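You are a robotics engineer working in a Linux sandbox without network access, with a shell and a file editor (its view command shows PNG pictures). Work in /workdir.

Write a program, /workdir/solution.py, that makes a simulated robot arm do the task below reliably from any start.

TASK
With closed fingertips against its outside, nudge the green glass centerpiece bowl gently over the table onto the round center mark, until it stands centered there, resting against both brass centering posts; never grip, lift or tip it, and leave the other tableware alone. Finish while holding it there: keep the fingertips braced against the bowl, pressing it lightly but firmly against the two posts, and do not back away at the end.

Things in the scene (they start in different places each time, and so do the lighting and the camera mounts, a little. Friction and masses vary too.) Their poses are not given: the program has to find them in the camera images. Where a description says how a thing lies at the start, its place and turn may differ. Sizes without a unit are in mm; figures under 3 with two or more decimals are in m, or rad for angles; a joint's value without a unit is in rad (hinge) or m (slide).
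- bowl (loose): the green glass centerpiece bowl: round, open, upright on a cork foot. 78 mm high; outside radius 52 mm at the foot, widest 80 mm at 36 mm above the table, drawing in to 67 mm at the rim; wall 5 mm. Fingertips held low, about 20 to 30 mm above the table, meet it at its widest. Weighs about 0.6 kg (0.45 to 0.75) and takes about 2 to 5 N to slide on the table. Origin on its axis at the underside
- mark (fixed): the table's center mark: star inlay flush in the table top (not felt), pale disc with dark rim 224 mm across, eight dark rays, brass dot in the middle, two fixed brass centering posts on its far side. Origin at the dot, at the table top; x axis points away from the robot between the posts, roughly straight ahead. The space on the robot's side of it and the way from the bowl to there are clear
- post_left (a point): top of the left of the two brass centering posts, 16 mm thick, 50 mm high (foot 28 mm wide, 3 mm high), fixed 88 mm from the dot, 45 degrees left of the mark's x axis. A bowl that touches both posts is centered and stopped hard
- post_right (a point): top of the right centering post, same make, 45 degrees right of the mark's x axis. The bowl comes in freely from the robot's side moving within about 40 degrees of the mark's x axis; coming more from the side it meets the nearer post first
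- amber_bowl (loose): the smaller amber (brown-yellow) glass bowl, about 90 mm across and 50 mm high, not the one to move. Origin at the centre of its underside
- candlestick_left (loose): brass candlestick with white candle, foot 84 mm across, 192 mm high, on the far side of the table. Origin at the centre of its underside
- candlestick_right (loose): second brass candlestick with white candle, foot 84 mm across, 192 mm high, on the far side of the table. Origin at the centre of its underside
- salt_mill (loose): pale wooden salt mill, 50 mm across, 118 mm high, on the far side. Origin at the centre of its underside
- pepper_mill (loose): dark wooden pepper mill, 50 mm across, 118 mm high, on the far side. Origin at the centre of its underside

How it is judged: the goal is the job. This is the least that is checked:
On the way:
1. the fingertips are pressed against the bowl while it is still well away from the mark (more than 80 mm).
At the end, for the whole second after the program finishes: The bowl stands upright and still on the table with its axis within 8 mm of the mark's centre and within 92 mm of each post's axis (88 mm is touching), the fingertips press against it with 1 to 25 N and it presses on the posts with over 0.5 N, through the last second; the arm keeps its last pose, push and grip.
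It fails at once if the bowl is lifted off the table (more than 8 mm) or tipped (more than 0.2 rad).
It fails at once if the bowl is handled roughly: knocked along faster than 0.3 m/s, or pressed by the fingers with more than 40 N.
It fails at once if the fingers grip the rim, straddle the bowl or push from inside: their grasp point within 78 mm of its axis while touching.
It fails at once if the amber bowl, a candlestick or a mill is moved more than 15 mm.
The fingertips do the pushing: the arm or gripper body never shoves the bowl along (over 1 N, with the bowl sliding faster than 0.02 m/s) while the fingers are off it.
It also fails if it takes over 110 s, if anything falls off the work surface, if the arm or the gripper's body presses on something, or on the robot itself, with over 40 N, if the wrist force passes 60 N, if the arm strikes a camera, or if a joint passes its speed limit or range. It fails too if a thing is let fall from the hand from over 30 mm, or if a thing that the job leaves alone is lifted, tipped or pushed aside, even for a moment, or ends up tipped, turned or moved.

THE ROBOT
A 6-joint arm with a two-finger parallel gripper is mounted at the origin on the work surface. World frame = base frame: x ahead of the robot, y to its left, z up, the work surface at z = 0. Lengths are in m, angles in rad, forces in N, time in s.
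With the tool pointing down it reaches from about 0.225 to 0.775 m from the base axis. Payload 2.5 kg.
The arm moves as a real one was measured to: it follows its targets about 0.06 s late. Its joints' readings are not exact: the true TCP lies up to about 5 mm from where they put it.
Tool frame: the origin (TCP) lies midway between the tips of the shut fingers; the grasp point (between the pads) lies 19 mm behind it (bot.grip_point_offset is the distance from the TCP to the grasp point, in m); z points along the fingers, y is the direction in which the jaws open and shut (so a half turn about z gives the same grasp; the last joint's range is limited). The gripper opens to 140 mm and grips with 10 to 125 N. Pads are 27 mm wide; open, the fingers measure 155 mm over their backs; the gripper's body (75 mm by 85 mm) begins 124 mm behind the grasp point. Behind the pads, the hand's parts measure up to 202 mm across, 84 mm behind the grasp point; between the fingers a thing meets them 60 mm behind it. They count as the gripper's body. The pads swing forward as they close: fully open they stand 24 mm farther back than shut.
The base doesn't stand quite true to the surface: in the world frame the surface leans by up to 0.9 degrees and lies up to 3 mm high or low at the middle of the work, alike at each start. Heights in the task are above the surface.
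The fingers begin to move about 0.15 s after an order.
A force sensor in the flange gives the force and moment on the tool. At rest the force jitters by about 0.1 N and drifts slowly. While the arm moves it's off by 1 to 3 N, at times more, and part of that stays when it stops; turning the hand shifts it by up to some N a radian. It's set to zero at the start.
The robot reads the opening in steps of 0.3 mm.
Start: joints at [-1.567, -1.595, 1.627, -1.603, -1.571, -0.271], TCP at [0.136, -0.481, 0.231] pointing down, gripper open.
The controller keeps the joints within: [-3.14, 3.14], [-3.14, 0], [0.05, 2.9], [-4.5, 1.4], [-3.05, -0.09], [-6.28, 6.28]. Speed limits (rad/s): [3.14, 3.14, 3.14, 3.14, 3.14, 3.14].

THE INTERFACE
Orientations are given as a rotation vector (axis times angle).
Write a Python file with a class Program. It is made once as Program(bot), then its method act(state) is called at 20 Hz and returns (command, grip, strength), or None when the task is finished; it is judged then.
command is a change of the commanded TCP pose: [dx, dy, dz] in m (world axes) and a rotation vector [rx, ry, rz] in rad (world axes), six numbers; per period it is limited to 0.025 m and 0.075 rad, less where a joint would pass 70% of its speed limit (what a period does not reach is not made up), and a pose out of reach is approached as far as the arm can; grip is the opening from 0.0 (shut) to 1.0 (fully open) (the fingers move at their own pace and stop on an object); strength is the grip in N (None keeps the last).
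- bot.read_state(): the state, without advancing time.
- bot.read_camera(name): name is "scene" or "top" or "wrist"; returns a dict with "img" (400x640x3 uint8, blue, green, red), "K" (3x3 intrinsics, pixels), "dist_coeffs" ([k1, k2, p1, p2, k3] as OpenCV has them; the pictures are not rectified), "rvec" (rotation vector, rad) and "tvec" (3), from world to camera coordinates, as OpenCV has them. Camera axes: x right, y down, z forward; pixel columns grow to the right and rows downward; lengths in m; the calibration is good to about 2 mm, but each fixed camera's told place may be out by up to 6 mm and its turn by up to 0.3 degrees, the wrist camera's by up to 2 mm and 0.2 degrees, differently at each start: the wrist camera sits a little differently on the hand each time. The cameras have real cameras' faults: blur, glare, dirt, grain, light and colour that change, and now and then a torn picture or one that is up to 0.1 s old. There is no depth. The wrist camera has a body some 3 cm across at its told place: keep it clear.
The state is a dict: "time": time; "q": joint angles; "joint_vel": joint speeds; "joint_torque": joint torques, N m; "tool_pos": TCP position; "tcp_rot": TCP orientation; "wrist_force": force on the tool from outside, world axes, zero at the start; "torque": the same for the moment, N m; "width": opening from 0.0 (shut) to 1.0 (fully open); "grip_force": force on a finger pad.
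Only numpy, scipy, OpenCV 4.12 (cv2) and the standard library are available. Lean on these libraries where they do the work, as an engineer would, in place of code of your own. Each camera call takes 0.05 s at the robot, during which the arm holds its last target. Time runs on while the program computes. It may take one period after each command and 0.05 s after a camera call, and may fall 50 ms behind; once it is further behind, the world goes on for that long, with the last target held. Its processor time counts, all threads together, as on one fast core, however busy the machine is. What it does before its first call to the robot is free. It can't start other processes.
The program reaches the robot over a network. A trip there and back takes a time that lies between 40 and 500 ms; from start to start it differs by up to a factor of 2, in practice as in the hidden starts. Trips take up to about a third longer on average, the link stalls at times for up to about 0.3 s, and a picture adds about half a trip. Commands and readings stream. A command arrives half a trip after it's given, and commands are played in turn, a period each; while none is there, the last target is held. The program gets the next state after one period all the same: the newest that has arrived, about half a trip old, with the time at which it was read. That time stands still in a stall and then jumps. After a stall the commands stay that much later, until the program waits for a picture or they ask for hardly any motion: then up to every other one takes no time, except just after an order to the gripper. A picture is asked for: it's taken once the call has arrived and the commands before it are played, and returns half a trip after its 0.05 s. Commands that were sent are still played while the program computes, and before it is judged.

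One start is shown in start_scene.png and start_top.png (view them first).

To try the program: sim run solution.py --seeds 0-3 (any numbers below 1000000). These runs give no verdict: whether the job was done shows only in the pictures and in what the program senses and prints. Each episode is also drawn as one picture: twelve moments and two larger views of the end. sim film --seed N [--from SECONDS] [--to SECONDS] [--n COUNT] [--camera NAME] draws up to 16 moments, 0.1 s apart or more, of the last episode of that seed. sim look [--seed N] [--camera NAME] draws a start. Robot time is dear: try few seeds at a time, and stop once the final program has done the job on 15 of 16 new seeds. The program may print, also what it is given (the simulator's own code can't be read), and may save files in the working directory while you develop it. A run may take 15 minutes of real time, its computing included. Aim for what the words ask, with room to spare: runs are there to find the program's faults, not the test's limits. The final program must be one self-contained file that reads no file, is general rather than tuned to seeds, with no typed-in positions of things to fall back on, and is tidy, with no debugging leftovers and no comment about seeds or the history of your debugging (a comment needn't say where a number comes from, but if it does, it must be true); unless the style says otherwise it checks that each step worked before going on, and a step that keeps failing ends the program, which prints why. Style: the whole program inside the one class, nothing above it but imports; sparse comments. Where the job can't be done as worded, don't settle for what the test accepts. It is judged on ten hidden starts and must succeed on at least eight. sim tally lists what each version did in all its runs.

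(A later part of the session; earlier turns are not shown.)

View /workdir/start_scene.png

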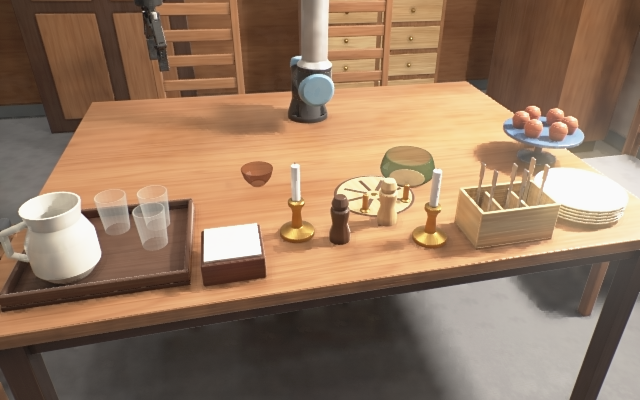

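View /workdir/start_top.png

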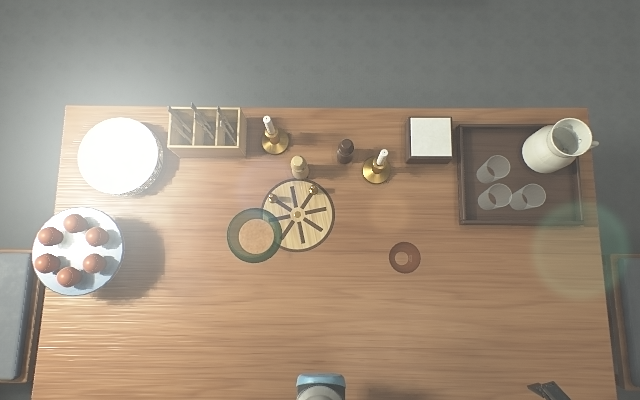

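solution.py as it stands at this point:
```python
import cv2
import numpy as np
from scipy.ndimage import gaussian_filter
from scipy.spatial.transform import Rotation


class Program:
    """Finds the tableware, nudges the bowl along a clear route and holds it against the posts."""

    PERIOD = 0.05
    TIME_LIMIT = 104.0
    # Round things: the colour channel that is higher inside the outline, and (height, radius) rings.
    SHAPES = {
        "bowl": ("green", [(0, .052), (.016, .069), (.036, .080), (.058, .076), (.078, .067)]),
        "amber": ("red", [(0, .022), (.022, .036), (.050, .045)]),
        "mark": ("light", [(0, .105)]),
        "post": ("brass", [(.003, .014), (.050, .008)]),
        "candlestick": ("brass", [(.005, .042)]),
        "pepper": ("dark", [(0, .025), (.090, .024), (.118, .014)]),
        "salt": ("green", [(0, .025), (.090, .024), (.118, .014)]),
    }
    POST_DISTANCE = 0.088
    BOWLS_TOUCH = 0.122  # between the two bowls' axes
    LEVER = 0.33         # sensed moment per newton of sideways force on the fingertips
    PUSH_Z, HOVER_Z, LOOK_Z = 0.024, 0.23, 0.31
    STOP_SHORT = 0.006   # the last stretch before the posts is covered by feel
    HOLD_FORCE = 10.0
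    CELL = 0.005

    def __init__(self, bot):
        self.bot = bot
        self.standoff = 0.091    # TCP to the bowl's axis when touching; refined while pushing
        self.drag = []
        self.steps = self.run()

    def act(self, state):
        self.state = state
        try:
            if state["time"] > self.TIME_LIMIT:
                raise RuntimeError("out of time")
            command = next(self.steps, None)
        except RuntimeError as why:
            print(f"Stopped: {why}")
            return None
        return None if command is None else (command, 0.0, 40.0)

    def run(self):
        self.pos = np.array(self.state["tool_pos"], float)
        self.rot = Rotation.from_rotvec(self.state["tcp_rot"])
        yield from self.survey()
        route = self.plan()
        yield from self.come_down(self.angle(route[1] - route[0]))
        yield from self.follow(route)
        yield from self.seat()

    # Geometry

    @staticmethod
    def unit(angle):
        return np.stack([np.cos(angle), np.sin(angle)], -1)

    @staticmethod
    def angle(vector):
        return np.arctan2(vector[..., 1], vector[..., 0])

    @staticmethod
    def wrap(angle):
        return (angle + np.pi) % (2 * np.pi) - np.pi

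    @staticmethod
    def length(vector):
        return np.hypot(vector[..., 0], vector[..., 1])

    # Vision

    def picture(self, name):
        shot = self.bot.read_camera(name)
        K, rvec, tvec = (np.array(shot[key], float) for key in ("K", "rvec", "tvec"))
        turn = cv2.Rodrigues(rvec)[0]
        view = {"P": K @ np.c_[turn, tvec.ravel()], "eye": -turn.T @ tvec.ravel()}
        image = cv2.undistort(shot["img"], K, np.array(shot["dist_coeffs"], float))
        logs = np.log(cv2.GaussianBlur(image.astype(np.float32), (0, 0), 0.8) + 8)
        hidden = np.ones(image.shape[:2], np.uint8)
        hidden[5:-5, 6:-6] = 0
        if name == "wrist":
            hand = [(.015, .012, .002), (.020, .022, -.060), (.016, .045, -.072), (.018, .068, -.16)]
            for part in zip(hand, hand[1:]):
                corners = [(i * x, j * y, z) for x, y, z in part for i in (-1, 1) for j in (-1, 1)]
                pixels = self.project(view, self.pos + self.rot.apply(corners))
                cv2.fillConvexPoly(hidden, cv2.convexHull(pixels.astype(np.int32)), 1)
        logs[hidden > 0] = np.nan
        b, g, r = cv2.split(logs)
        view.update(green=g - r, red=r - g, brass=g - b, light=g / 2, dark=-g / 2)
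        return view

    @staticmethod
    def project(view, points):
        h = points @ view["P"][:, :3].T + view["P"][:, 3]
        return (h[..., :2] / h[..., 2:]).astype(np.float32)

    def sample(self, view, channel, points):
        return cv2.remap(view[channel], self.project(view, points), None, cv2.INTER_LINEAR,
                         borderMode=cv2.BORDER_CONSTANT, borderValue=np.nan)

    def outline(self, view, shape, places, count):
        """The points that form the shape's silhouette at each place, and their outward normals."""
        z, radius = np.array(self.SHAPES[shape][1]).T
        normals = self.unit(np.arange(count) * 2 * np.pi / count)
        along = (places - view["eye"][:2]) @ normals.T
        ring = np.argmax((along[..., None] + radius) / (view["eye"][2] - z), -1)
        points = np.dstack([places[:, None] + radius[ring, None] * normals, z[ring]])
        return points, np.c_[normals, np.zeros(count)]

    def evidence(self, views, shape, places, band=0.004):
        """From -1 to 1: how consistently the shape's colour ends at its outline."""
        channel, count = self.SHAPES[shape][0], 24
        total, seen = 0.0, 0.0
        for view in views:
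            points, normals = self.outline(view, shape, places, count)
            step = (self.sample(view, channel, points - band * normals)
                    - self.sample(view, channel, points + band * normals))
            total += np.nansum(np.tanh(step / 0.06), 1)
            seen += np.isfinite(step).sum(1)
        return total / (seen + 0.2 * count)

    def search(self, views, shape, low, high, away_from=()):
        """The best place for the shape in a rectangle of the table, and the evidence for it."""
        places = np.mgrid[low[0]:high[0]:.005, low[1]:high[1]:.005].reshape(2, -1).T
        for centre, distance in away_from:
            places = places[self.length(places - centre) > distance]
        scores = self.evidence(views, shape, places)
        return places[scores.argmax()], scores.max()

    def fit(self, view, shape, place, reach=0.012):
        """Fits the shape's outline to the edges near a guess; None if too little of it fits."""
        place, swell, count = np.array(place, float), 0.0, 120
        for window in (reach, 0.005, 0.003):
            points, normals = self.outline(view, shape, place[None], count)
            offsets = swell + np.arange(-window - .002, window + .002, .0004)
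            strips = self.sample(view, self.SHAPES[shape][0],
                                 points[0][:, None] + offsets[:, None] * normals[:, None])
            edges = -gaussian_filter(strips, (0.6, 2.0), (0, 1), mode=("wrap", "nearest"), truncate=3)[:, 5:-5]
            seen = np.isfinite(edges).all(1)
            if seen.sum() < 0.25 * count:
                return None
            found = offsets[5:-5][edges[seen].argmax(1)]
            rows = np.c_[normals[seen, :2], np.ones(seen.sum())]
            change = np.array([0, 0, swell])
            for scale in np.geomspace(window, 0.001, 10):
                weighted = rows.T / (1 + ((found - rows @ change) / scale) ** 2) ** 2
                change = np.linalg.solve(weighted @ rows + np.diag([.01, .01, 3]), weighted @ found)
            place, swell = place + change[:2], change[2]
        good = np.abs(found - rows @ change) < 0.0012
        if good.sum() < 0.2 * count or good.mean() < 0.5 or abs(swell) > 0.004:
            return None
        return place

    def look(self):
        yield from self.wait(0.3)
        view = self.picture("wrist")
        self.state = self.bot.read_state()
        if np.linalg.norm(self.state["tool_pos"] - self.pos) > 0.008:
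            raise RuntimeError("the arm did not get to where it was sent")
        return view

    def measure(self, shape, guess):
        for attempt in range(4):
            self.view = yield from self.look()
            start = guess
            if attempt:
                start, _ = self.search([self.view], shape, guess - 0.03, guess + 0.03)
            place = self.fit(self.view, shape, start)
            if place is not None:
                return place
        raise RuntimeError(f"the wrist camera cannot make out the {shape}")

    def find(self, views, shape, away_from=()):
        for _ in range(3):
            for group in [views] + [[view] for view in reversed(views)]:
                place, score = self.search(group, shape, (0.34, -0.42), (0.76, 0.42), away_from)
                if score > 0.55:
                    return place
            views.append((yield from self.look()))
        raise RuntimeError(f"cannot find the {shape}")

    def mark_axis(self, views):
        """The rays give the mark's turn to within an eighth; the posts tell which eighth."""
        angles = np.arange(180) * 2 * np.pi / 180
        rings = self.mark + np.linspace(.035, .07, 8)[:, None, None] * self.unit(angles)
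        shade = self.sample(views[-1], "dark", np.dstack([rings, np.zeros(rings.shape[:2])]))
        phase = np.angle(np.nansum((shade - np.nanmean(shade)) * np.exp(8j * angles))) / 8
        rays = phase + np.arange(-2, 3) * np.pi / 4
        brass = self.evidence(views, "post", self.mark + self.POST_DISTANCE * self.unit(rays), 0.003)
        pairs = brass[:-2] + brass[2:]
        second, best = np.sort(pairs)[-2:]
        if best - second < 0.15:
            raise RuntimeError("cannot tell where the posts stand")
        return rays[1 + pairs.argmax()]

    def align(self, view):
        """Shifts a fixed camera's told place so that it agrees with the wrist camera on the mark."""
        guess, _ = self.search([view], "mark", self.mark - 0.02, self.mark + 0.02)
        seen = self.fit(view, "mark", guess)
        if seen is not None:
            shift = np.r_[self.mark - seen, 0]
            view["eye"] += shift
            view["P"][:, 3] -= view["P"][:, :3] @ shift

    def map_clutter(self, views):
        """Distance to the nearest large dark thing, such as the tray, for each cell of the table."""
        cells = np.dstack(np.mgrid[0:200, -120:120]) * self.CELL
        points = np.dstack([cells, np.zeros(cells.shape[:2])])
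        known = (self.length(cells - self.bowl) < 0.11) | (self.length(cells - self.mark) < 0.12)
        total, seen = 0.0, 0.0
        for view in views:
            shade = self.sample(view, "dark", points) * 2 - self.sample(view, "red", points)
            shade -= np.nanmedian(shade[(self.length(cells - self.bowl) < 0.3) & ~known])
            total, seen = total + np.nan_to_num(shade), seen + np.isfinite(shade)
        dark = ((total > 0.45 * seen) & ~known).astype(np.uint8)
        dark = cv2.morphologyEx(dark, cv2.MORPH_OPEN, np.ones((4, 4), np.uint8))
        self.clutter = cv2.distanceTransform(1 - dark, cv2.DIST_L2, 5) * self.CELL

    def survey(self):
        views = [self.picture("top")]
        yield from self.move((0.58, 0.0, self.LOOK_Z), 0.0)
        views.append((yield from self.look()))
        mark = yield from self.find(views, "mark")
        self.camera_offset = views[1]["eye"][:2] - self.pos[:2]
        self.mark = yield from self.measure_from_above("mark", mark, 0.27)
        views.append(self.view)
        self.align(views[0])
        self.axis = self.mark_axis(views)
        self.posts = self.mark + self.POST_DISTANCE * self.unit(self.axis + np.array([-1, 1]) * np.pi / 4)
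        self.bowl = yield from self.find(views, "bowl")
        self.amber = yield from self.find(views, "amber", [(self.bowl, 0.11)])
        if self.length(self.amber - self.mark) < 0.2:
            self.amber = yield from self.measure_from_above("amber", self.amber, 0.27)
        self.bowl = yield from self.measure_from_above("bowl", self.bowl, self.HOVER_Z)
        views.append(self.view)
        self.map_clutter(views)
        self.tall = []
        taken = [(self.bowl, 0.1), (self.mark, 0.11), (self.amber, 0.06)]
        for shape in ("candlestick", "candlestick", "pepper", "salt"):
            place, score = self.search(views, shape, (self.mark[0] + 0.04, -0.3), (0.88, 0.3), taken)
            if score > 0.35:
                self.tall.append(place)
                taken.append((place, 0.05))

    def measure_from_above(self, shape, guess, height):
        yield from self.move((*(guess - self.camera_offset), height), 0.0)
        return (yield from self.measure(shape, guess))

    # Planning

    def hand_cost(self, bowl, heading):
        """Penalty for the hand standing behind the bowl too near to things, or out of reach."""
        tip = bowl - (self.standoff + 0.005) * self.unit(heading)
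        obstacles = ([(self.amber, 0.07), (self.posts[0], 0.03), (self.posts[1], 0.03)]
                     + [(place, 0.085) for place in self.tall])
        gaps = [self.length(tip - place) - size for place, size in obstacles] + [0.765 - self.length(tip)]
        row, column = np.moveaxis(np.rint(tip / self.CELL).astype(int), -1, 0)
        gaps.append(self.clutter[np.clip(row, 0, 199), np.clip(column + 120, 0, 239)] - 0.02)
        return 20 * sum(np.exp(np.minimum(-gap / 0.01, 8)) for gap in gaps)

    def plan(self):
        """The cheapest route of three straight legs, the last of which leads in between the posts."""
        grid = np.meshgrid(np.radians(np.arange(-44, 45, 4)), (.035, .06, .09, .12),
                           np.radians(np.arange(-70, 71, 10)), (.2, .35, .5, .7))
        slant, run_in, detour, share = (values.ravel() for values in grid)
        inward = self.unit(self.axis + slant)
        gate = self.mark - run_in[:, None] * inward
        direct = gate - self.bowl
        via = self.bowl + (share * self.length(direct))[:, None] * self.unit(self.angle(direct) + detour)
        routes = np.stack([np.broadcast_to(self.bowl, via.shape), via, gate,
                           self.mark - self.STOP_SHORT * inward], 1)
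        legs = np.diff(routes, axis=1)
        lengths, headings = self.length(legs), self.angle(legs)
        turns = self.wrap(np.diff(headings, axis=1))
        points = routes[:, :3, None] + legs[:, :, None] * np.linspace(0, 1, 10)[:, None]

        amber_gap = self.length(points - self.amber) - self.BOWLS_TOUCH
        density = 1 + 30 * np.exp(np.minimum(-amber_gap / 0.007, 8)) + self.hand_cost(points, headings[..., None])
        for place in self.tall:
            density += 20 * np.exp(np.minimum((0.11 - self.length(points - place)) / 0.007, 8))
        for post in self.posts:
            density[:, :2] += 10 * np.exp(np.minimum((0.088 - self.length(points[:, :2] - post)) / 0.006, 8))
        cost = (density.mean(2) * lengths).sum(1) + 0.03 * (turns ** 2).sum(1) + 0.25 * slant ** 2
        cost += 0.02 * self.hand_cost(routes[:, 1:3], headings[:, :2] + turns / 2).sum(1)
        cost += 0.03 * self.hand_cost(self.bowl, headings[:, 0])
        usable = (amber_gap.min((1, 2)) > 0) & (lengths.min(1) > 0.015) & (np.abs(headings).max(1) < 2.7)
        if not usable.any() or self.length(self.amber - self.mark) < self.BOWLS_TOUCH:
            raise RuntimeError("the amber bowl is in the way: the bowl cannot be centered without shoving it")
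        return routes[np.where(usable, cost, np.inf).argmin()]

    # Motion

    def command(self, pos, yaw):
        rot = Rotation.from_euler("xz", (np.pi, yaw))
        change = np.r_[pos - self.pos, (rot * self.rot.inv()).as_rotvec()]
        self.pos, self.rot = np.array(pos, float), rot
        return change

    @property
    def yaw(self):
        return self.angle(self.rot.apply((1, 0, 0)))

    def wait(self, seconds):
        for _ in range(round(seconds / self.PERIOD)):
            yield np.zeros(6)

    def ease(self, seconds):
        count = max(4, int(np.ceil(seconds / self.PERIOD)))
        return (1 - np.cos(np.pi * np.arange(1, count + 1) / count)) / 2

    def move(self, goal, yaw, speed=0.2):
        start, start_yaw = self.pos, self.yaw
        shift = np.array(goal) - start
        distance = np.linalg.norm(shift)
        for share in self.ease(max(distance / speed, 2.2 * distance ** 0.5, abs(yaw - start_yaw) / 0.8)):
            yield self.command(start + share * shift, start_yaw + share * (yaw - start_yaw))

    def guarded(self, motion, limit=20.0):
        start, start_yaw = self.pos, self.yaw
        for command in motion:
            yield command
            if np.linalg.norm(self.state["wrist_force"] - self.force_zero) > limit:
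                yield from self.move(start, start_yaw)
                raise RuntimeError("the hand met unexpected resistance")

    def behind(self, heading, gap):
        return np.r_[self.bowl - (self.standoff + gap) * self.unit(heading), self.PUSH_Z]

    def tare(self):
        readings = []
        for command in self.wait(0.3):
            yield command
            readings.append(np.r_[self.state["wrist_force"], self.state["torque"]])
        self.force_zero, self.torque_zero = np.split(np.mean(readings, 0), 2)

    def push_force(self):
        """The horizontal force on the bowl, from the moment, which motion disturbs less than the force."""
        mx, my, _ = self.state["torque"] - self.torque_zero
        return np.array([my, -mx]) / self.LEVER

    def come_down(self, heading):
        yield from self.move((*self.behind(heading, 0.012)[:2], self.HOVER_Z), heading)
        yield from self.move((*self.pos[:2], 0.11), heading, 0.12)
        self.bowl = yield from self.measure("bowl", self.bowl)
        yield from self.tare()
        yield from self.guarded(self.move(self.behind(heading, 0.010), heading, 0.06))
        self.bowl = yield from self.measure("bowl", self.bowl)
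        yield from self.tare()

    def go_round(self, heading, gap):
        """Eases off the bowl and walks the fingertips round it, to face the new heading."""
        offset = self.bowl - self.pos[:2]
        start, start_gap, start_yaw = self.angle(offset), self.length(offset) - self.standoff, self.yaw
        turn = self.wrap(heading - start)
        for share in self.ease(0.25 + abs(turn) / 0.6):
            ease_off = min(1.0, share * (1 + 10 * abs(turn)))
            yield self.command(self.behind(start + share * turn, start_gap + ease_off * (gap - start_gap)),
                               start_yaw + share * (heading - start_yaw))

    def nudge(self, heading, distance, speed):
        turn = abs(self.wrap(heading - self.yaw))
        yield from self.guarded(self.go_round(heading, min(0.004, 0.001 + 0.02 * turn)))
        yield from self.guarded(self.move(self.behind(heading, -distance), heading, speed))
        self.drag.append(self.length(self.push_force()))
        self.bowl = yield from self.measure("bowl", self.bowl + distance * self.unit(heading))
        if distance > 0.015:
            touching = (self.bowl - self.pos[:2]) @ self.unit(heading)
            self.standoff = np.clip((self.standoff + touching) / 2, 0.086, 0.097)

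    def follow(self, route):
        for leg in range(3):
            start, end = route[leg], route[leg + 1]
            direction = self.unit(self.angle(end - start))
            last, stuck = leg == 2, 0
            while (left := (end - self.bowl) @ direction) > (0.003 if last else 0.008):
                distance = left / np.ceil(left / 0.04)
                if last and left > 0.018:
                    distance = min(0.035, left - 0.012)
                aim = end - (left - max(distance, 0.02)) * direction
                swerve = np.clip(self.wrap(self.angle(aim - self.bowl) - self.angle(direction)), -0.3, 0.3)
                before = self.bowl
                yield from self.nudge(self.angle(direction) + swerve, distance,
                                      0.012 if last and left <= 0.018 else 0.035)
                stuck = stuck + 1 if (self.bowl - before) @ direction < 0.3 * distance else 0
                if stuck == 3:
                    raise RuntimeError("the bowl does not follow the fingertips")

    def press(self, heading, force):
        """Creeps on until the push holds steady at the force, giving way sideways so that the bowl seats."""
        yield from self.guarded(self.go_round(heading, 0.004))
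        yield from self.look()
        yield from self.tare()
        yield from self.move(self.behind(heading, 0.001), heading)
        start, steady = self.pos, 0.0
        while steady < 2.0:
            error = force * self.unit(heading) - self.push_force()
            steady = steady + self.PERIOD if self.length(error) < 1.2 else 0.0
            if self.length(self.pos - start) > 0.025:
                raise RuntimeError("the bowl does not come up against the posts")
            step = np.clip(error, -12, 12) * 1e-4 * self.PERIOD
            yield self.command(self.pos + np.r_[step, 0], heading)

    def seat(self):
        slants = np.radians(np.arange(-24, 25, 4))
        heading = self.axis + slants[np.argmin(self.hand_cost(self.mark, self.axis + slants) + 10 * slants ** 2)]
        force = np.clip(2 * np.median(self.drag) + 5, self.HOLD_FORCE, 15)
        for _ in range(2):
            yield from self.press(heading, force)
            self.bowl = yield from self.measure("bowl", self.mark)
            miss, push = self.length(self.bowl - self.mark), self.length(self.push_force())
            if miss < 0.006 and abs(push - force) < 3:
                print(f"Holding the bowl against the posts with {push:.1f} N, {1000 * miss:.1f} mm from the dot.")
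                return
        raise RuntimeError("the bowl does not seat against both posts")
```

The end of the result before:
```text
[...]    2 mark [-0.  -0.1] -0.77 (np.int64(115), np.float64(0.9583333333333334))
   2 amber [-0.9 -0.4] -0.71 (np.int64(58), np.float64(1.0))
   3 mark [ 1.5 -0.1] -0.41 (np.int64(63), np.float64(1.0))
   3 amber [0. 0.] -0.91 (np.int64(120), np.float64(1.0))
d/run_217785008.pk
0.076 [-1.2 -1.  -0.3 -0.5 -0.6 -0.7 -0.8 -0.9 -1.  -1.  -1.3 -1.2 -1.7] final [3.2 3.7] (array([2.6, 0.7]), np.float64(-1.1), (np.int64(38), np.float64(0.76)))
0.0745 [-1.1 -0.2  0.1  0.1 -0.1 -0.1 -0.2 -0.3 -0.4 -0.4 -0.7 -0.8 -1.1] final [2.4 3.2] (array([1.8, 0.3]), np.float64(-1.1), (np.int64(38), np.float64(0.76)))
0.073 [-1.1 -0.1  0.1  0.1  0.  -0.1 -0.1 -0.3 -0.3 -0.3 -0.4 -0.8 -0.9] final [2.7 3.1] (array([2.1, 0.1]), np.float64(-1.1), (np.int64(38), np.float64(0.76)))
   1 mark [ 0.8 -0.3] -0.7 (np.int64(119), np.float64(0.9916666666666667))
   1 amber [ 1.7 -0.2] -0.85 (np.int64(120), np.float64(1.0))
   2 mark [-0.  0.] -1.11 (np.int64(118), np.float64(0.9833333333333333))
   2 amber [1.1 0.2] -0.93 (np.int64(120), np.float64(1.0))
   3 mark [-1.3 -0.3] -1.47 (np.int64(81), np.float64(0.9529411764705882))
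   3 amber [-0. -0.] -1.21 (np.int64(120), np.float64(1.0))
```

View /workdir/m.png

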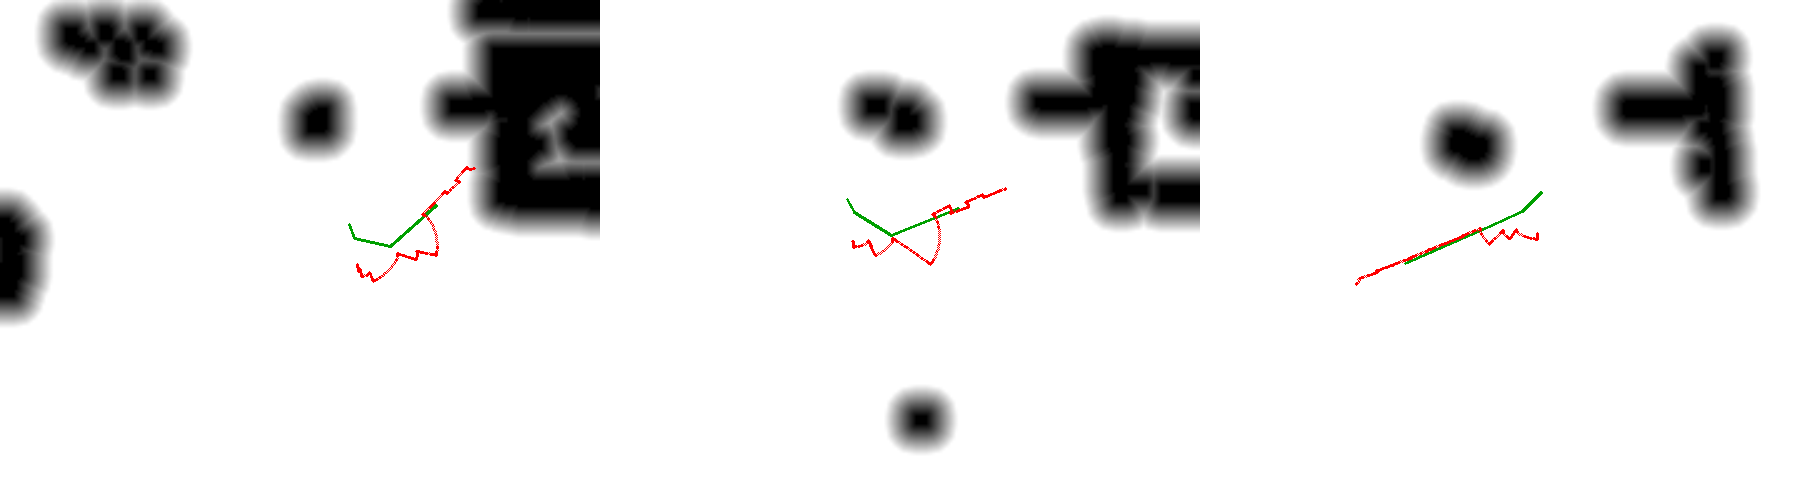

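```bash
cd /workdir; python3 - <<'E'
s=open('solution.py').read()
def rep(a,b):
    global s
    assert s.count(a)==1,a
    s=s.replace(a,b)
rep("(.036, .080), (.058, .076), (.078, .067)","(.036, .079), (.078, .0665)")
rep("(.050, .045)","(.050, .044)")
rep("(0, .105)","(0, .104)")
rep("BOWLS_TOUCH = 0.122","BOWLS_TOUCH = 0.121")
rep('''        for _ in range(3):
            for group in [views] + [[view] for view in reversed(views)]:
                place, score = self.search(group, shape, (0.34, -0.42), (0.76, 0.42), away_from)
                if score > 0.55:
                    return place
            views.append((yield from self.look()))
''','''        """Searches the pictures so far, together and singly, then pictures from other viewpoints."""
        groups = [views] + [[view] for view in reversed(views)]
        for viewpoint in (None, (0.45, -0.17), (0.45, 0.17)):
            if viewpoint:
                yield from self.move((*viewpoint, self.LOOK_Z), 0.0)
                views.append((yield from self.look()))
                groups = [views[-1:], views]
            for group in groups:
                place, score = self.search(group, shape, (0.34, -0.42), (0.76, 0.42), away_from)
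                if score > 0.55:
                    return place
''')
rep("(.035, .06, .09, .12)","(.022, .04, .06, .09, .12)")
rep('''        for post in self.posts:
            density[:, :2] += 10 * np.exp(np.minimum((0.088 - self.length(points[:, :2] - post)) / 0.006, 8))
''','''        post_gap = np.minimum(*(self.length(points[:, :2] - post) for post in self.posts)) - self.POST_DISTANCE
        density[:, :2] += 10 * np.exp(np.minimum(-post_gap / 0.006, 8))
''')
rep('''        cost += 0.03 * self.hand_cost(self.bowl, headings[:, 0])
        usable = (amber_gap.min((1, 2)) > 0) & (lengths.min(1) > 0.015) & (np.abs(headings).max(1) < 2.7)
''','''        cost += 0.03 * self.hand_cost(self.bowl, headings[:, 0]) + 0.003 / run_in
        usable = ((amber_gap.min((1, 2)) > 0) & (post_gap.min((1, 2)) > -0.003)
                  & (lengths.min(1) > 0.012) & (np.abs(headings).max(1) < 2.7))
''')
rep('''                distance = left / np.ceil(left / 0.04)
                if last and left > 0.018:
                    distance = min(0.035, left - 0.012)
                aim = end - (left - max(distance, 0.02)) * direction
''','''                stride = 0.02 if self.length(self.bowl - self.amber) < self.BOWLS_TOUCH + 0.04 else 0.04
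                distance = left / np.ceil(left / stride)
                if last and left > 0.018:
                    distance = min(stride, left - 0.012)
                aim = end - (left - max(distance, 0.015) - 0.01) * direction
''')
rep('''            miss, push = self.length(self.bowl - self.mark), self.length(self.push_force())
''','''            dot = self.fit(self.view, "mark", self.mark)
            miss = self.length(self.bowl - (self.mark if dot is None else dot))
            push = self.length(self.push_force())
''')
open('solution.py','w').write(s)
t=open('devtail.py').read()
t=t.replace("            keep=","            s.bot.read_camera('top'); s.bot.read_camera('scene')\n            keep=")
open('devtail.py','w').write(t)
E
cat > mc.py <<'E'
import numpy as np
from solution import Program
from multiprocessing import Pool
np.set_printoptions(suppress=True,precision=0,linewidth=200)
def f(k):
    r=np.random.default_rng(k); p=Program(None); U=r.uniform
    while 1:
        p.mark=np.array([U(.52,.66),U(-.11,.11)]); p.axis=U(-.55,.55); sd=r.choice([-1,1])
        p.bowl=np.array([U(.42,.66),sd*U(.11,.3)]); p.amber=np.array([U(.48,.62),-sd*U(.14,.27)])
        p.posts=p.mark+.088*p.unit(p.axis+np.array([-1,1])*np.pi/4)
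        p.tall=[np.array([U(.73,.82),U(.08,.2)]),np.array([U(.73,.82),-U(.08,.2)]),np.array([U(.73,.85),U(-.1,.1)])]
        if p.length(p.bowl-p.posts).min()>.09 and p.length(p.bowl-p.mark)>.085 and p.length(p.bowl-np.array(p.tall)).min()>.125 and p.length(p.amber-p.mark)>.121: break
    c=np.dstack(np.mgrid[0:200,-120:120])*.005
    p.clutter=np.hypot(np.maximum(.56-c[...,0],0),np.maximum(c[...,1]+.41,0))
    try: R=p.plan()
    except RuntimeError: return [k]+[np.nan]*8+[p.length(p.amber-p.mark)*1e3,np.degrees(p.wrap(p.angle(p.amber-p.mark)-p.axis-np.pi))*sd]
    l=np.diff(R,axis=0); h=p.angle(l); P=R[:3,None]+l[:,None]*np.linspace(0,1,40)[:,None]
    T=(P-.095*p.unit(h)[:,None]).reshape(-1,2)
    T=np.r_[T,np.vstack([R[i+1]-.095*p.unit(np.linspace(h[i],h[i+1],20)) for i in (0,1)]),[R[0]-.103*p.unit(h[0])]]
    d=lambda A,B:min(p.length(A-b).min() for b in B)*1e3
    return [k,p.length(l).sum()*1e3,d(P,[p.amber])-121,d(P[:2],p.posts)-88,d(P,p.tall),d(T,[p.amber]),d(T,p.posts),d(T,p.tall),1e3*min(np.hypot(np.maximum(.56-T[:,0],0),np.maximum(T[:,1]+.41,0))),p.length(T).max()*1e3,p.length(R[2]-p.mark)*1e3]
r=np.array(Pool(4).map(f,range(1500))); bad=np.isnan(r[:,1]); print(bad.sum(),r[bad][:,[0,9,10]]); 
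print('len amber post tall | tip: amber post tall tray reach runin'); print(np.percentile(r[~bad,1:],[0,.5,2,10,50,90,99,100],axis=0))
E
OMP_NUM_THREADS=1 python3 mc.py
```

```text
4 [[198. 128.  21.]
 [449. 131.   9.]
 [547. 179.  74.]
 [755. 125.  23.]]
len amber post tall | tip: amber post tall tray reach runin
[[ 90.   0.  -3.  83.  93.  25.  38.   0. 442.  22.]
 [100.   5.  -2.  91. 120.  49.  83.  15. 473.  22.]
 [129.   9.   4. 109. 148.  78. 100.  36. 492.  40.]
 [174.  26.  17. 129. 174. 106. 137.  66. 529.  60.]
 [273. 101.  40. 181. 252. 152. 230. 252. 627.  60.]
 [383. 186.  68. 240. 339. 166. 301. 508. 741. 120.]
 [477. 241. 102. 284. 396. 172. 345. 563. 779. 120.]
 [690. 260. 105. 326. 461. 175. 395. 592. 810. 120.]]
```

```bash
cd /workdir; cat > reach.py <<'E'
import numpy as np
class Program:
    def __init__(s,b): s.i=0
    def act(s,st):
        s.i+=1
        if s.i>45 and s.i%3==0: print(np.hypot(*st['tool_pos'][:2]).round(3),st['tool_pos'][2].round(3),st['q'].round(2))
        if s.i>85: return None
        return np.r_[np.array([.271,-.962])*(.006 if s.i<45 else .002),0,0,0,0],0,20
E
sim run reach.py --seeds 3 | head -30; cat solution.py devtail.py > dev.py; sim run dev.py --seeds 9,57,62,163,27
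```

```text
seed 3: ran (5.72 s)
  peaks (forces smoothed over 0.04 s; joint_speed as a share of its limit): {'wrist_N': 1.71, 'joint_speed': 0.41}
  printed:
    0.742 0.231 [-1.48 -0.96  0.8  -1.41 -1.57 -0.18]
    0.759 0.231 [-1.47 -0.9   0.7  -1.37 -1.57 -0.18]
    0.768 0.231 [-1.47 -0.87  0.65 -1.35 -1.57 -0.18]
    0.773 0.231 [-1.47 -0.85  0.61 -1.33 -1.57 -0.17]
    0.78 0.231 [-1.47 -0.82  0.56 -1.31 -1.57 -0.17]
    0.786 0.231 [-1.47 -0.79  0.51 -1.29 -1.57 -0.17]
    0.792 0.231 [-1.47 -0.76  0.46 -1.26 -1.57 -0.17]
    0.799 0.231 [-1.46 -0.73  0.39 -1.23 -1.57 -0.17]
    0.804 0.231 [-1.46 -0.69  0.33 -1.21 -1.57 -0.17]
    0.81 0.231 [-1.46 -0.65  0.24 -1.16 -1.57 -0.17]
    0.816 0.231 [-1.46 -0.57  0.09 -1.09 -1.57 -0.17]
    0.819 0.229 [-1.46 -0.55  0.05 -1.08 -1.57 -0.16]
    0.821 0.227 [-1.46 -0.55  0.05 -1.08 -1.57 -0.16]
seed 3 drawn, picture: /workdir/pics/film_7_3.png
1 run
seed 9: ran (92.57 s, 0.5 s of it while the program computed)
  peaks (forces smoothed over 0.04 s; joint_speed as a share of its limit): {'wrist_N': 12.43, 'joint_speed': 0.43}
  printed:
     mark:0.41 mark:0.80 mark:0.81 bowl:0.85 ambe:0.61 cand:0.49 cand:0.41 pepp:0.80 salt:0.46 t 9.0333 mark [0.617 0.055] axis -1 amber dist 0.237
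    route [[-257.0, -311.0], [-138.0, -110.0], [-87.0, -24.0], [-6.0, -2.0]]
    press at 44.875 [-5.4 -0.4] drag 1.5 standoff 0.0927
    Holding the bowl against the posts with 9.8 N, 0.7 mm from the dot.
    d/run_218373345.pk
seed 57: ran (42.32 s, 0.45 s of it while the program computed)
  peaks (forces smoothed over 0.04 s; joint_speed as a share of its limit): {'wrist_N': 11.62, 'joint_speed': 0.44}
  printed:
     mark:0.52 mark:0.74 mark:0.72 bowl:0.90 ambe:0.86 cand:0.59 cand:0.55 pepp:0.68 salt:0.48 t 7.8583 mark [0.638 0.044] axis 5 amber dist 0.300
    route [[-77.0, 38.0], [-70.0, 24.0], [-59.0, 12.0], [-6.0, 1.0]]
    press at 24.3917 [-5.5  1. ] drag 1.3 standoff 0.0918
    Holding the bowl against the posts with 9.9 N, 2.7 mm from the dot.
    d/run_218163911.pk
seed 62: ran (62.07 s, 0.47 s of it while the program computed)
  peaks (forces smoothed over 0.04 s; joint_speed as a share of its limit): {'wrist_N': 13.02, 'joint_speed': 0.4}
  printed:
     mark:0.64 mark:0.83 bowl:0.93 ambe:0.76 cand:0.69 cand:0.53 pepp:0.72 salt:0.57 t 10.55 mark [0.551 0.066] axis 1 amber dist 0.140
    route [[39.0, -229.0], [-41.0, -87.0], [-39.0, -9.0], [-6.0, -1.0]]
    press at 40.3333 [-6.3  0.7] drag 1.0 standoff 0.0912
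    Holding the bowl against the posts with 9.8 N, 0.4 mm from the dot.
    d/run_218240193.pk
seed 163: ran (51.7 s, 0.45 s of it while the program computed)
  peaks (forces smoothed over 0.04 s; joint_speed as a share of its limit): {'wrist_N': 11.51, 'joint_speed': 0.41}
  printed:
     mark:0.54 mark:0.69 mark:0.76 bowl:0.94 ambe:0.89 cand:0.71 cand:0.46 pepp:0.83 salt:0.48 t 7.625 mark [ 0.639 -0.071] axis 6 amber dist 0.328
    route [[-47.0, -133.0], [-66.0, -57.0], [-56.0, -22.0], [-6.0, -2.0]]
    press at 29.7833 [-7.3 -1. ] drag 1.6 standoff 0.0910
    Holding the bowl against the posts with 9.9 N, 2.5 mm from the dot.
    d/run_218194546.pk
seed 27: ran (12.66 s, 0.41 s of it while the program computed)
  peaks (forces smoothed over 0.04 s; joint_speed as a share of its limit): {'wrist_N': 2.0, 'joint_speed': 0.24}
  printed:
     mark:0.69 mark:0.83 bowl:0.88 ambe:0.79 cand:0.54 cand:0.42 pepp:0.63 salt:0.72 t 10.1833 mark [ 0.546 -0.11 ] axis -17 amber dist 0.070
    Stopped: the amber bowl is in the way: the bowl cannot be centered without shoving it
    d/run_218205837.pk
seed 9 drawn, picture: /workdir/pics/film_12_9.png
seed 27 drawn, picture: /workdir/pics/film_12_27.png
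seed 57 drawn, picture: /workdir/pics/film_12_57.png
seed 62 drawn, picture: /workdir/pics/film_12_62.png
seed 163 drawn, picture: /workdir/pics/film_12_163.png
5 run
```

```bash
cd /workdir; python3 an.py d/run_218373345.pk 20
```

View /workdir/pics/film_12_62.png

```text
3 8.6 rel mark [-256.8 -310.5] innov [-4.4  4.2] tool [62.3 17.7]
4 11.9 rel mark [-255.9 -309.2] innov [1.  1.3] tool [104.6   0.2]
5 14.5 rel mark [-255.6 -309.8] innov [ 0.3 -0.6] tool [100.7   0.5]
6 17.0 rel mark [-237.8 -275.1] innov [-1.5  1.2] tool [91.3 -1.9]
7 19.5 rel mark [-215.6 -243.2] innov [ 1.4 -0.7] tool [91.3  1.5]
8 21.9 rel mark [-198.9 -208.3] innov [-2.2  1.3] tool [91.2 -2.6]
9 24.4 rel mark [-175.7 -177.2] innov [ 1.9 -1.1] tool [91.4  2.2]
10 26.8 rel mark [-159.6 -142.1] innov [-2.4  1.2] tool [91.2 -2.7]
11 29.2 rel mark [-136.2 -110.8] innov [ 2.  -1.1] tool [91.4  2.3]
12 31.6 rel mark [-122.6  -80.4] innov [-2.2  1. ] tool [91.2 -2.4]
13 33.9 rel mark [-102.7  -53.4] innov [ 1.6 -1. ] tool [91.3  1.9]
14 36.2 rel mark [-88.6 -23.3] innov [-2.1  0.8] tool [91.  -2.2]
15 40.1 rel mark [-47.8 -12.1] innov [2.  1.4] tool [93.4 -0.9]
16 42.1 rel mark [-16.9  -3.4] innov [0.5 1.1] tool [93. -1.]
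17 44.4 rel mark [-5.4 -0.4] innov [0.6 0.5] tool [93.3 -0.4]
19 89.6 rel mark [-1.4  1.5] innov [-1.4  1.5] tool [90.3  2.8]
44.36 [-96.41 -21.87] [-96.74 -22.28] [ 2.5 -0.2] -0.2 [1.6 0.5]
46.42 [-102.07   -0.48] [-102.07   -0.49] [ 0.1 -0.3] -0.2 [-0. -0.]
47.42 [-98.47  -0.48] [-98.87  -0.49] [-0.1 -0.4] 0.6 [ 0.1 -0. ]
48.41 [-97.48  -0.48] [-97.92  -0.48] [-0.1 -0.3] 0.3 [ 0.1 -0. ]
49.39 [-96.48  -0.48] [-96.91  -0.49] [ 0.9 -0.3] 0.3 [0. 0.]
50.38 [-95.64  -0.47] [-96.19  -0.47] [ 2.6 -0.3] 1.8 [ 1.9 -0.1]
51.4 [-94.83  -0.47] [-95.4   -0.45] [ 3.2 -0.3] 1.3 [ 2.3 -0.1]
52.42 [-94.23  -0.42] [-94.94  -0.32] [ 6.6 -0.9] 4.4 [ 5.5 -0.8]
53.38 [-93.9   -0.32] [-94.71  -0.18] [ 8.6 -0.9] 5.7 [ 7.6 -1.2]
54.4 [-93.73  -0.2 ] [-94.57  -0.05] [ 9.9 -1.3] 7.0 [ 8.7 -1.2]
55.39 [-93.63  -0.07] [-94.48   0.08] [10.2 -0.9] 7.2 [ 9.2 -1.2]
56.42 [-93.55   0.05] [-94.41   0.21] [10.1 -1.5] 7.2 [ 9.3 -1.2]
57.4 [-93.49   0.18] [-94.36   0.34] [10.1 -0.9] 7.4 [ 9.4 -1.2]
58.42 [-93.44   0.3 ] [-94.29   0.46] [ 9.9 -1.4] 7.5 [ 9.4 -1.3]
59.4 [-93.38   0.43] [-94.26   0.59] [10.2 -1.3] 7.5 [ 9.4 -1.3]
60.42 [-93.33   0.55] [-94.19   0.71] [10.4 -1.3] 7.6 [ 9.4 -1.2]
61.38 [-93.28   0.68] [-94.14   0.83] [10.4 -1.4] 7.6 [ 9.4 -1.3]
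62.42 [-93.22   0.81] [-94.09   0.97] [10.1 -1.4] 7.1 [ 9.4 -1.3]
63.42 [-93.17   0.93] [-94.03   1.1 ] [10.3 -1.3] 7.3 [ 9.4 -1.3]
64.42 [-93.11   1.06] [-93.98   1.23] [10.5 -0.8] 7.6 [ 9.4 -1.3]
65.4 [-93.06   1.19] [-93.93   1.34] [10.2 -0.9] 7.3 [ 9.5 -1.4]
66.42 [-93.01   1.32] [-93.88   1.48] [10.1 -1.2] 7.6 [ 9.5 -1.3]
67.42 [-92.95   1.45] [-93.83   1.61] [ 9.6 -0.8] 7.4 [ 9.5 -1.3]
68.42 [-92.9    1.58] [-93.76   1.75] [ 9.8 -1. ] 7.0 [ 9.4 -1.3]
69.42 [-92.84   1.71] [-93.72   1.87] [ 9.8 -0.8] 6.9 [ 9.4 -1.3]
70.42 [-92.79   1.84] [-93.66   1.99] [ 9.7 -0.7] 6.9 [ 9.5 -1.2]
71.38 [-92.74   1.96] [-93.61   2.13] [ 9.8 -1. ] 7.4 [ 9.4 -1.3]
72.38 [-92.68   2.09] [-93.55   2.25] [10.4 -0.9] 7.0 [ 9.4 -1.3]
73.41 [-92.62   2.22] [-93.49   2.39] [ 9.9 -0.9] 6.9 [ 9.4 -1.3]
74.36 [-92.57   2.35] [-93.44   2.51] [10.  -0.8] 6.6 [ 9.4 -1.3]
75.42 [-92.51   2.48] [-93.39   2.65] [ 9.6 -0.6] 7.1 [ 9.5 -1.3]
76.41 [-92.46   2.61] [-93.33   2.78] [ 9.9 -0.6] 7.0 [ 9.5 -1.3]
77.42 [-92.4    2.75] [-93.27   2.91] [ 9.5 -0.8] 7.2 [ 9.4 -1.3]
78.4 [-92.34   2.88] [-93.21   3.04] [ 9.6 -1.1] 7.3 [ 9.4 -1.3]
79.39 [-92.29   3.01] [-93.16   3.17] [10.1 -1.1] 7.5 [ 9.4 -1.3]
80.4 [-92.23   3.15] [-93.09   3.32] [ 9.8 -1.4] 7.4 [ 9.5 -1.3]
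81.42 [-92.17   3.28] [-93.05   3.45] [10.2 -1.4] 8.1 [ 9.4 -1.4]
82.41 [-92.12   3.41] [-92.98   3.58] [10.4 -1.9] 7.5 [ 9.4 -1.3]
83.42 [-92.06   3.55] [-92.93   3.73] [10.6 -1.6] 7.7 [ 9.4 -1.4]
84.41 [-92.     3.68] [-92.87   3.86] [10.6 -1.5] 7.9 [ 9.4 -1.3]
85.42 [-91.94   3.82] [-92.81   3.98] [10.6 -1.5] 7.7 [ 9.4 -1.3]
86.42 [-91.89   3.94] [-92.76   4.1 ] [10.4 -1.2] 7.9 [ 9.5 -1.2]
87.42 [-91.85   4.06] [-92.72   4.2 ] [10.1 -1.1] 7.9 [ 9.6 -1.1]
88.42 [-91.81   4.16] [-92.68   4.29] [10.3 -0.7] 8.0 [ 9.7 -0.9]
89.42 [-91.78   4.23] [-92.67   4.36] [10.  -0.6] 8.1 [ 9.8 -0.8]
```

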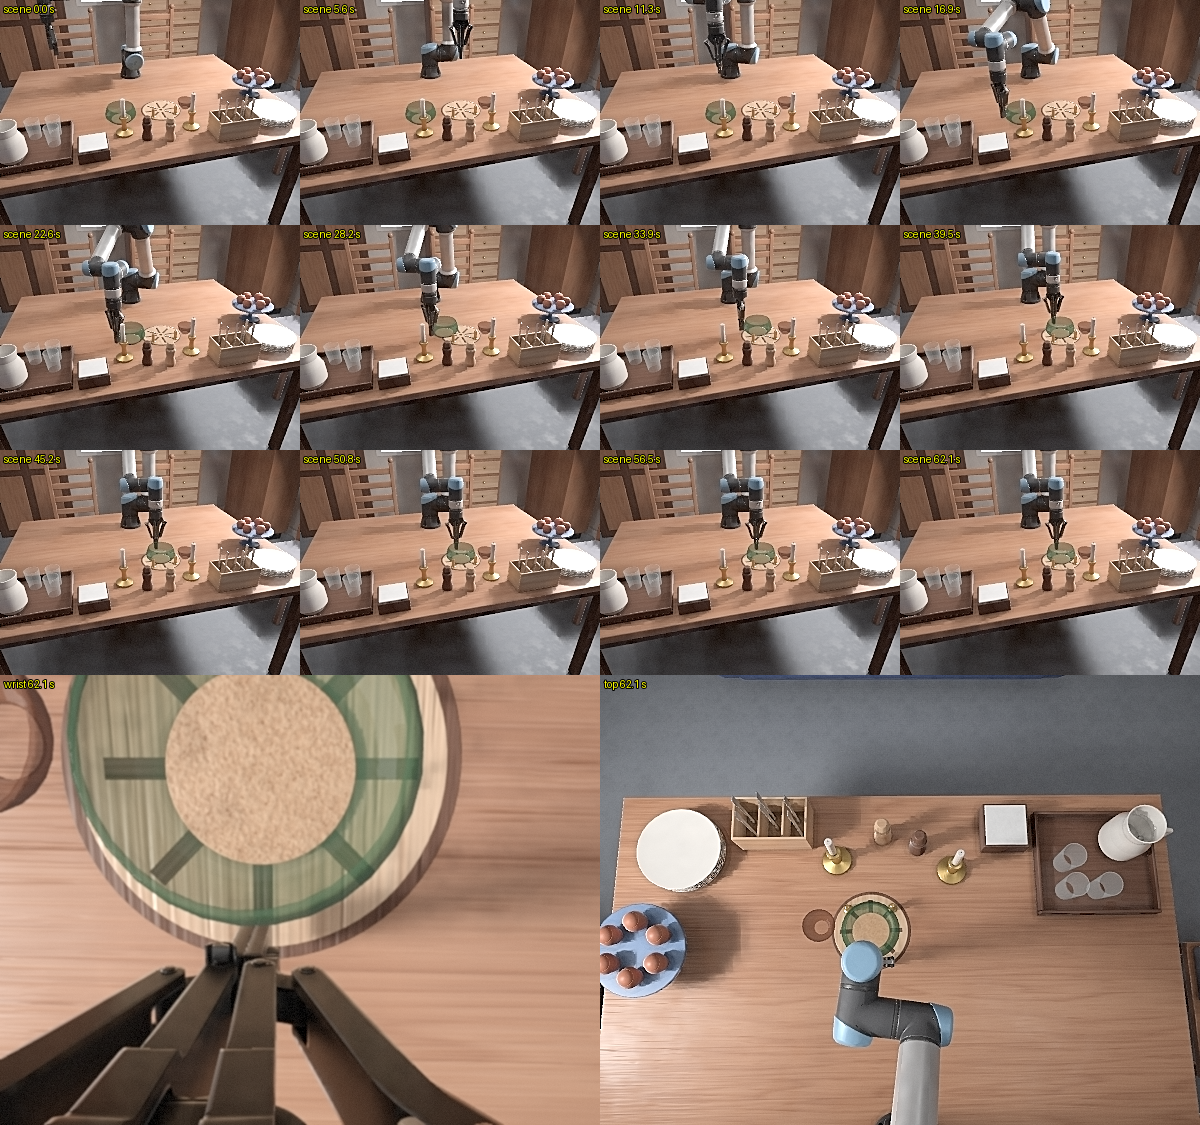

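```bash
cd /workdir; python3 - <<'E'
s=open('solution.py').read()
def rep(a,b):
    global s
    assert s.count(a)==1,a
    s=s.replace(a,b)
rep("[0.765 - self","[0.80 - self")
rep("HOLD_FORCE = 10.0","HOLD_FORCE = 11.0")
rep('''(.2, .35, .5, .7))
        slant, run_in, detour, share = (values.ravel() for values in grid)
        inward = self.unit(self.axis + slant)
        gate = self.mark - run_in[:, None] * inward
''','''(.2, .35, .5, .7), (0, 1))
        slant, run_in, detour, share, off_axis = (values.ravel() for values in grid)
        end = self.mark - self.STOP_SHORT * self.unit(self.axis + off_axis * slant)
        gate = end - run_in[:, None] * self.unit(self.axis + slant)
''')
rep("(.022, .04, .06, .09, .12)","(.016, .035, .06, .1)")
rep('''via, gate,
                           self.mark - self.STOP_SHORT * inward], 1)''','''via, gate, end], 1)''')
rep("+ 0.003 / run_in","+ 0.003 / run_in + 0.05 * off_axis")
rep('''                    raise RuntimeError("the bowl does not follow the fingertips")
''','''                    raise RuntimeError("the bowl does not follow the fingertips")
                if last and self.length(self.bowl - self.mark) < 0.025:
                    end = end + self.refit_mark()
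''')
rep('''    def map_clutter(self''','''    def refit_mark(self):
        """Corrects the mark's place from the picture that last showed the bowl; returns the correction."""
        dot = self.fit(self.view, "mark", self.mark, 0.007)
        if dot is None or self.length(dot - self.mark) > 0.005:
            return np.zeros(2)
        shift, self.mark = dot - self.mark, dot
        return shift

    def map_clutter(self''')
a=s.index("    def press(self"); b=s.index("    def seat(")
s=s[:a]+'''    def press(self, heading, force):
        """Creeps on until the push is steady and straight. A bowl on one post only drags the
        fingertips sideways; giving way to that rolls it onto the other post."""
        yield from self.guarded(self.go_round(heading, 0.004))
        yield from self.look()
        yield from self.tare()
        yield from self.move(self.behind(heading, 0.001), heading)
        axes = self.unit(heading + np.array([0, np.pi / 2]))
        gains = np.array([1e-4, 2e-4])    # m/s per newton, ahead and sideways
        start, steady = self.pos, 0.0
        for _ in range(round(30 / self.PERIOD)):
            error = np.array([force, 0]) - axes @ self.push_force()
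            steady = steady + self.PERIOD if abs(error[0]) < 1.5 and abs(error[1]) < 0.5 else 0.0
            if steady > 1.5:
                return
            if self.length(self.pos - start) > 0.025:
                raise RuntimeError("the bowl does not come up against the posts")
            step = (gains * np.clip(error, -12, 12) * self.PERIOD) @ axes
            yield self.command(self.pos + np.r_[step, 0], heading)

'''+s[b:]
rep("2 * np.median(self.drag) + 5, self.HOLD_FORCE, 15","4 * np.median(self.drag) + 6, self.HOLD_FORCE, 16")
rep('''            dot = self.fit(self.view, "mark", self.mark)
            miss = self.length(self.bowl - (self.mark if dot is None else dot))
            push = self.length(self.push_force())
            if miss < 0.006 and abs(push - force) < 3:
                print(f"Holding the bowl against the posts with {push:.1f} N, {1000 * miss:.1f} mm from the dot.")
''','''            self.refit_mark()
            miss, push = self.length(self.bowl - self.mark), self.push_force()
            if miss < 0.006 and self.length(push - force * self.unit(heading)) < 2:
                print(f"Holding the bowl against the posts with {self.length(push):.1f} N, "
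                      f"{1000 * miss:.1f} mm from the dot.")
''')
open('solution.py','w').write(s)
E
OMP_NUM_THREADS=1 python3 mc.py; cat solution.py devtail.py > dev.py; sim run dev.py --seeds 9,12,23,122
```

```text
6 [[198. 128.  21.]
 [449. 131.   9.]
 [547. 179.  74.]
 [550. 285.  62.]
 [671. 376.  48.]
 [755. 125.  23.]]
len amber post tall | tip: amber post tall tray reach runin
[[ 92.   0.  -3.  83.  93.  23.  36.   2. 450.  22.]
 [103.   5.   0.  91. 123.  49.  82.  30. 474.  40.]
 [132.   9.   5. 109. 149.  86. 109.  49. 494.  41.]
 [177.  24.  20. 131. 174. 111. 147.  67. 530.  66.]
 [278.  99.  45. 182. 249. 157. 231. 249. 628.  66.]
 [383. 183.  80. 241. 336. 167. 301. 503. 755. 106.]
 [475. 239.  89. 283. 395. 172. 345. 560. 793. 106.]
 [663. 262.  91. 326. 464. 175. 396. 591. 814. 106.]]
seed 9: ran (68.56 s, 0.56 s of it while the program computed)
  peaks (forces smoothed over 0.04 s; joint_speed as a share of its limit): {'wrist_N': 13.88, 'joint_speed': 0.43}
  printed:
     mark:0.41 mark:0.80 mark:0.81 bowl:0.85 ambe:0.61 cand:0.49 cand:0.41 pepp:0.80 salt:0.46 t 9.1333 mark [0.617 0.055] axis -1 amber dist 0.237
    route [[-257.0, -310.0], [-149.0, -112.0], [-102.0, -26.0], [-6.0, 0.0]]
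    press at 46.8583 [-6.9  1.2] drag 1.4 standoff 0.0922
    Holding the bowl against the posts with 11.5 N, 1.8 mm from the dot.
    d/run_218754885.pk
seed 12: ran (11.84 s, 0.54 s of it while the program computed)
  peaks (forces smoothed over 0.04 s; joint_speed as a share of its limit): {'wrist_N': 3.54, 'joint_speed': 0.24}
  printed:
     mark:0.73 mark:0.83 bowl:0.93 ambe:0.90 cand:0.59 cand:0.52 pepp:0.76 salt:0.50 t 9.4833 mark [0.498 0.055] axis -10 amber dist 0.111
    Stopped: the amber bowl is in the way: the bowl cannot be centered without shoving it
    d/run_218614892.pk
seed 23: ran (65.33 s, 0.52 s of it while the program computed)
  peaks (forces smoothed over 0.04 s; joint_speed as a share of its limit): {'wrist_N': 13.52, 'joint_speed': 0.4}
  printed:
     mark:0.86 mark:0.83 bowl:0.87 ambe:0.90 cand:0.61 cand:0.54 pepp:0.65 salt:0.51 t 11.1583 mark [ 0.547 -0.069] axis -19 amber dist 0.166
    route [[44.0, 387.0], [24.0, 317.0], [-55.0, 36.0], [-6.0, 2.0]]
    press at 47.625 [-5.7 -0.3] drag 0.9 standoff 0.0913
    Holding the bowl against the posts with 10.7 N, 1.2 mm from the dot.
    d/run_218754978.pk
seed 122: ran (58.79 s, 0.52 s of it while the program computed)
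  peaks (forces smoothed over 0.04 s; joint_speed as a share of its limit): {'wrist_N': 12.44, 'joint_speed': 0.39}
  printed:
     mark:0.80 mark:0.83 bowl:0.92 ambe:0.58 cand:0.67 cand:0.51 pepp:0.77 salt:0.48 t 8.125 mark [0.509 0.004] axis 19 amber dist 0.212
    route [[125.0, -190.0], [-17.0, -106.0], [-55.0, -37.0], [-6.0, -2.0]]
    press at 39.975 [-6.4 -1. ] drag 1.2 standoff 0.0912
    Holding the bowl against the posts with 10.7 N, 2.9 mm from the dot.
    d/run_218730836.pk
seed 9 drawn, picture: /workdir/pics/film_16_9.png
seed 12 drawn, picture: /workdir/pics/film_16_12.png
seed 23 drawn, picture: /workdir/pics/film_16_23.png
seed 122 drawn, picture: /workdir/pics/film_16_122.png
4 run
```

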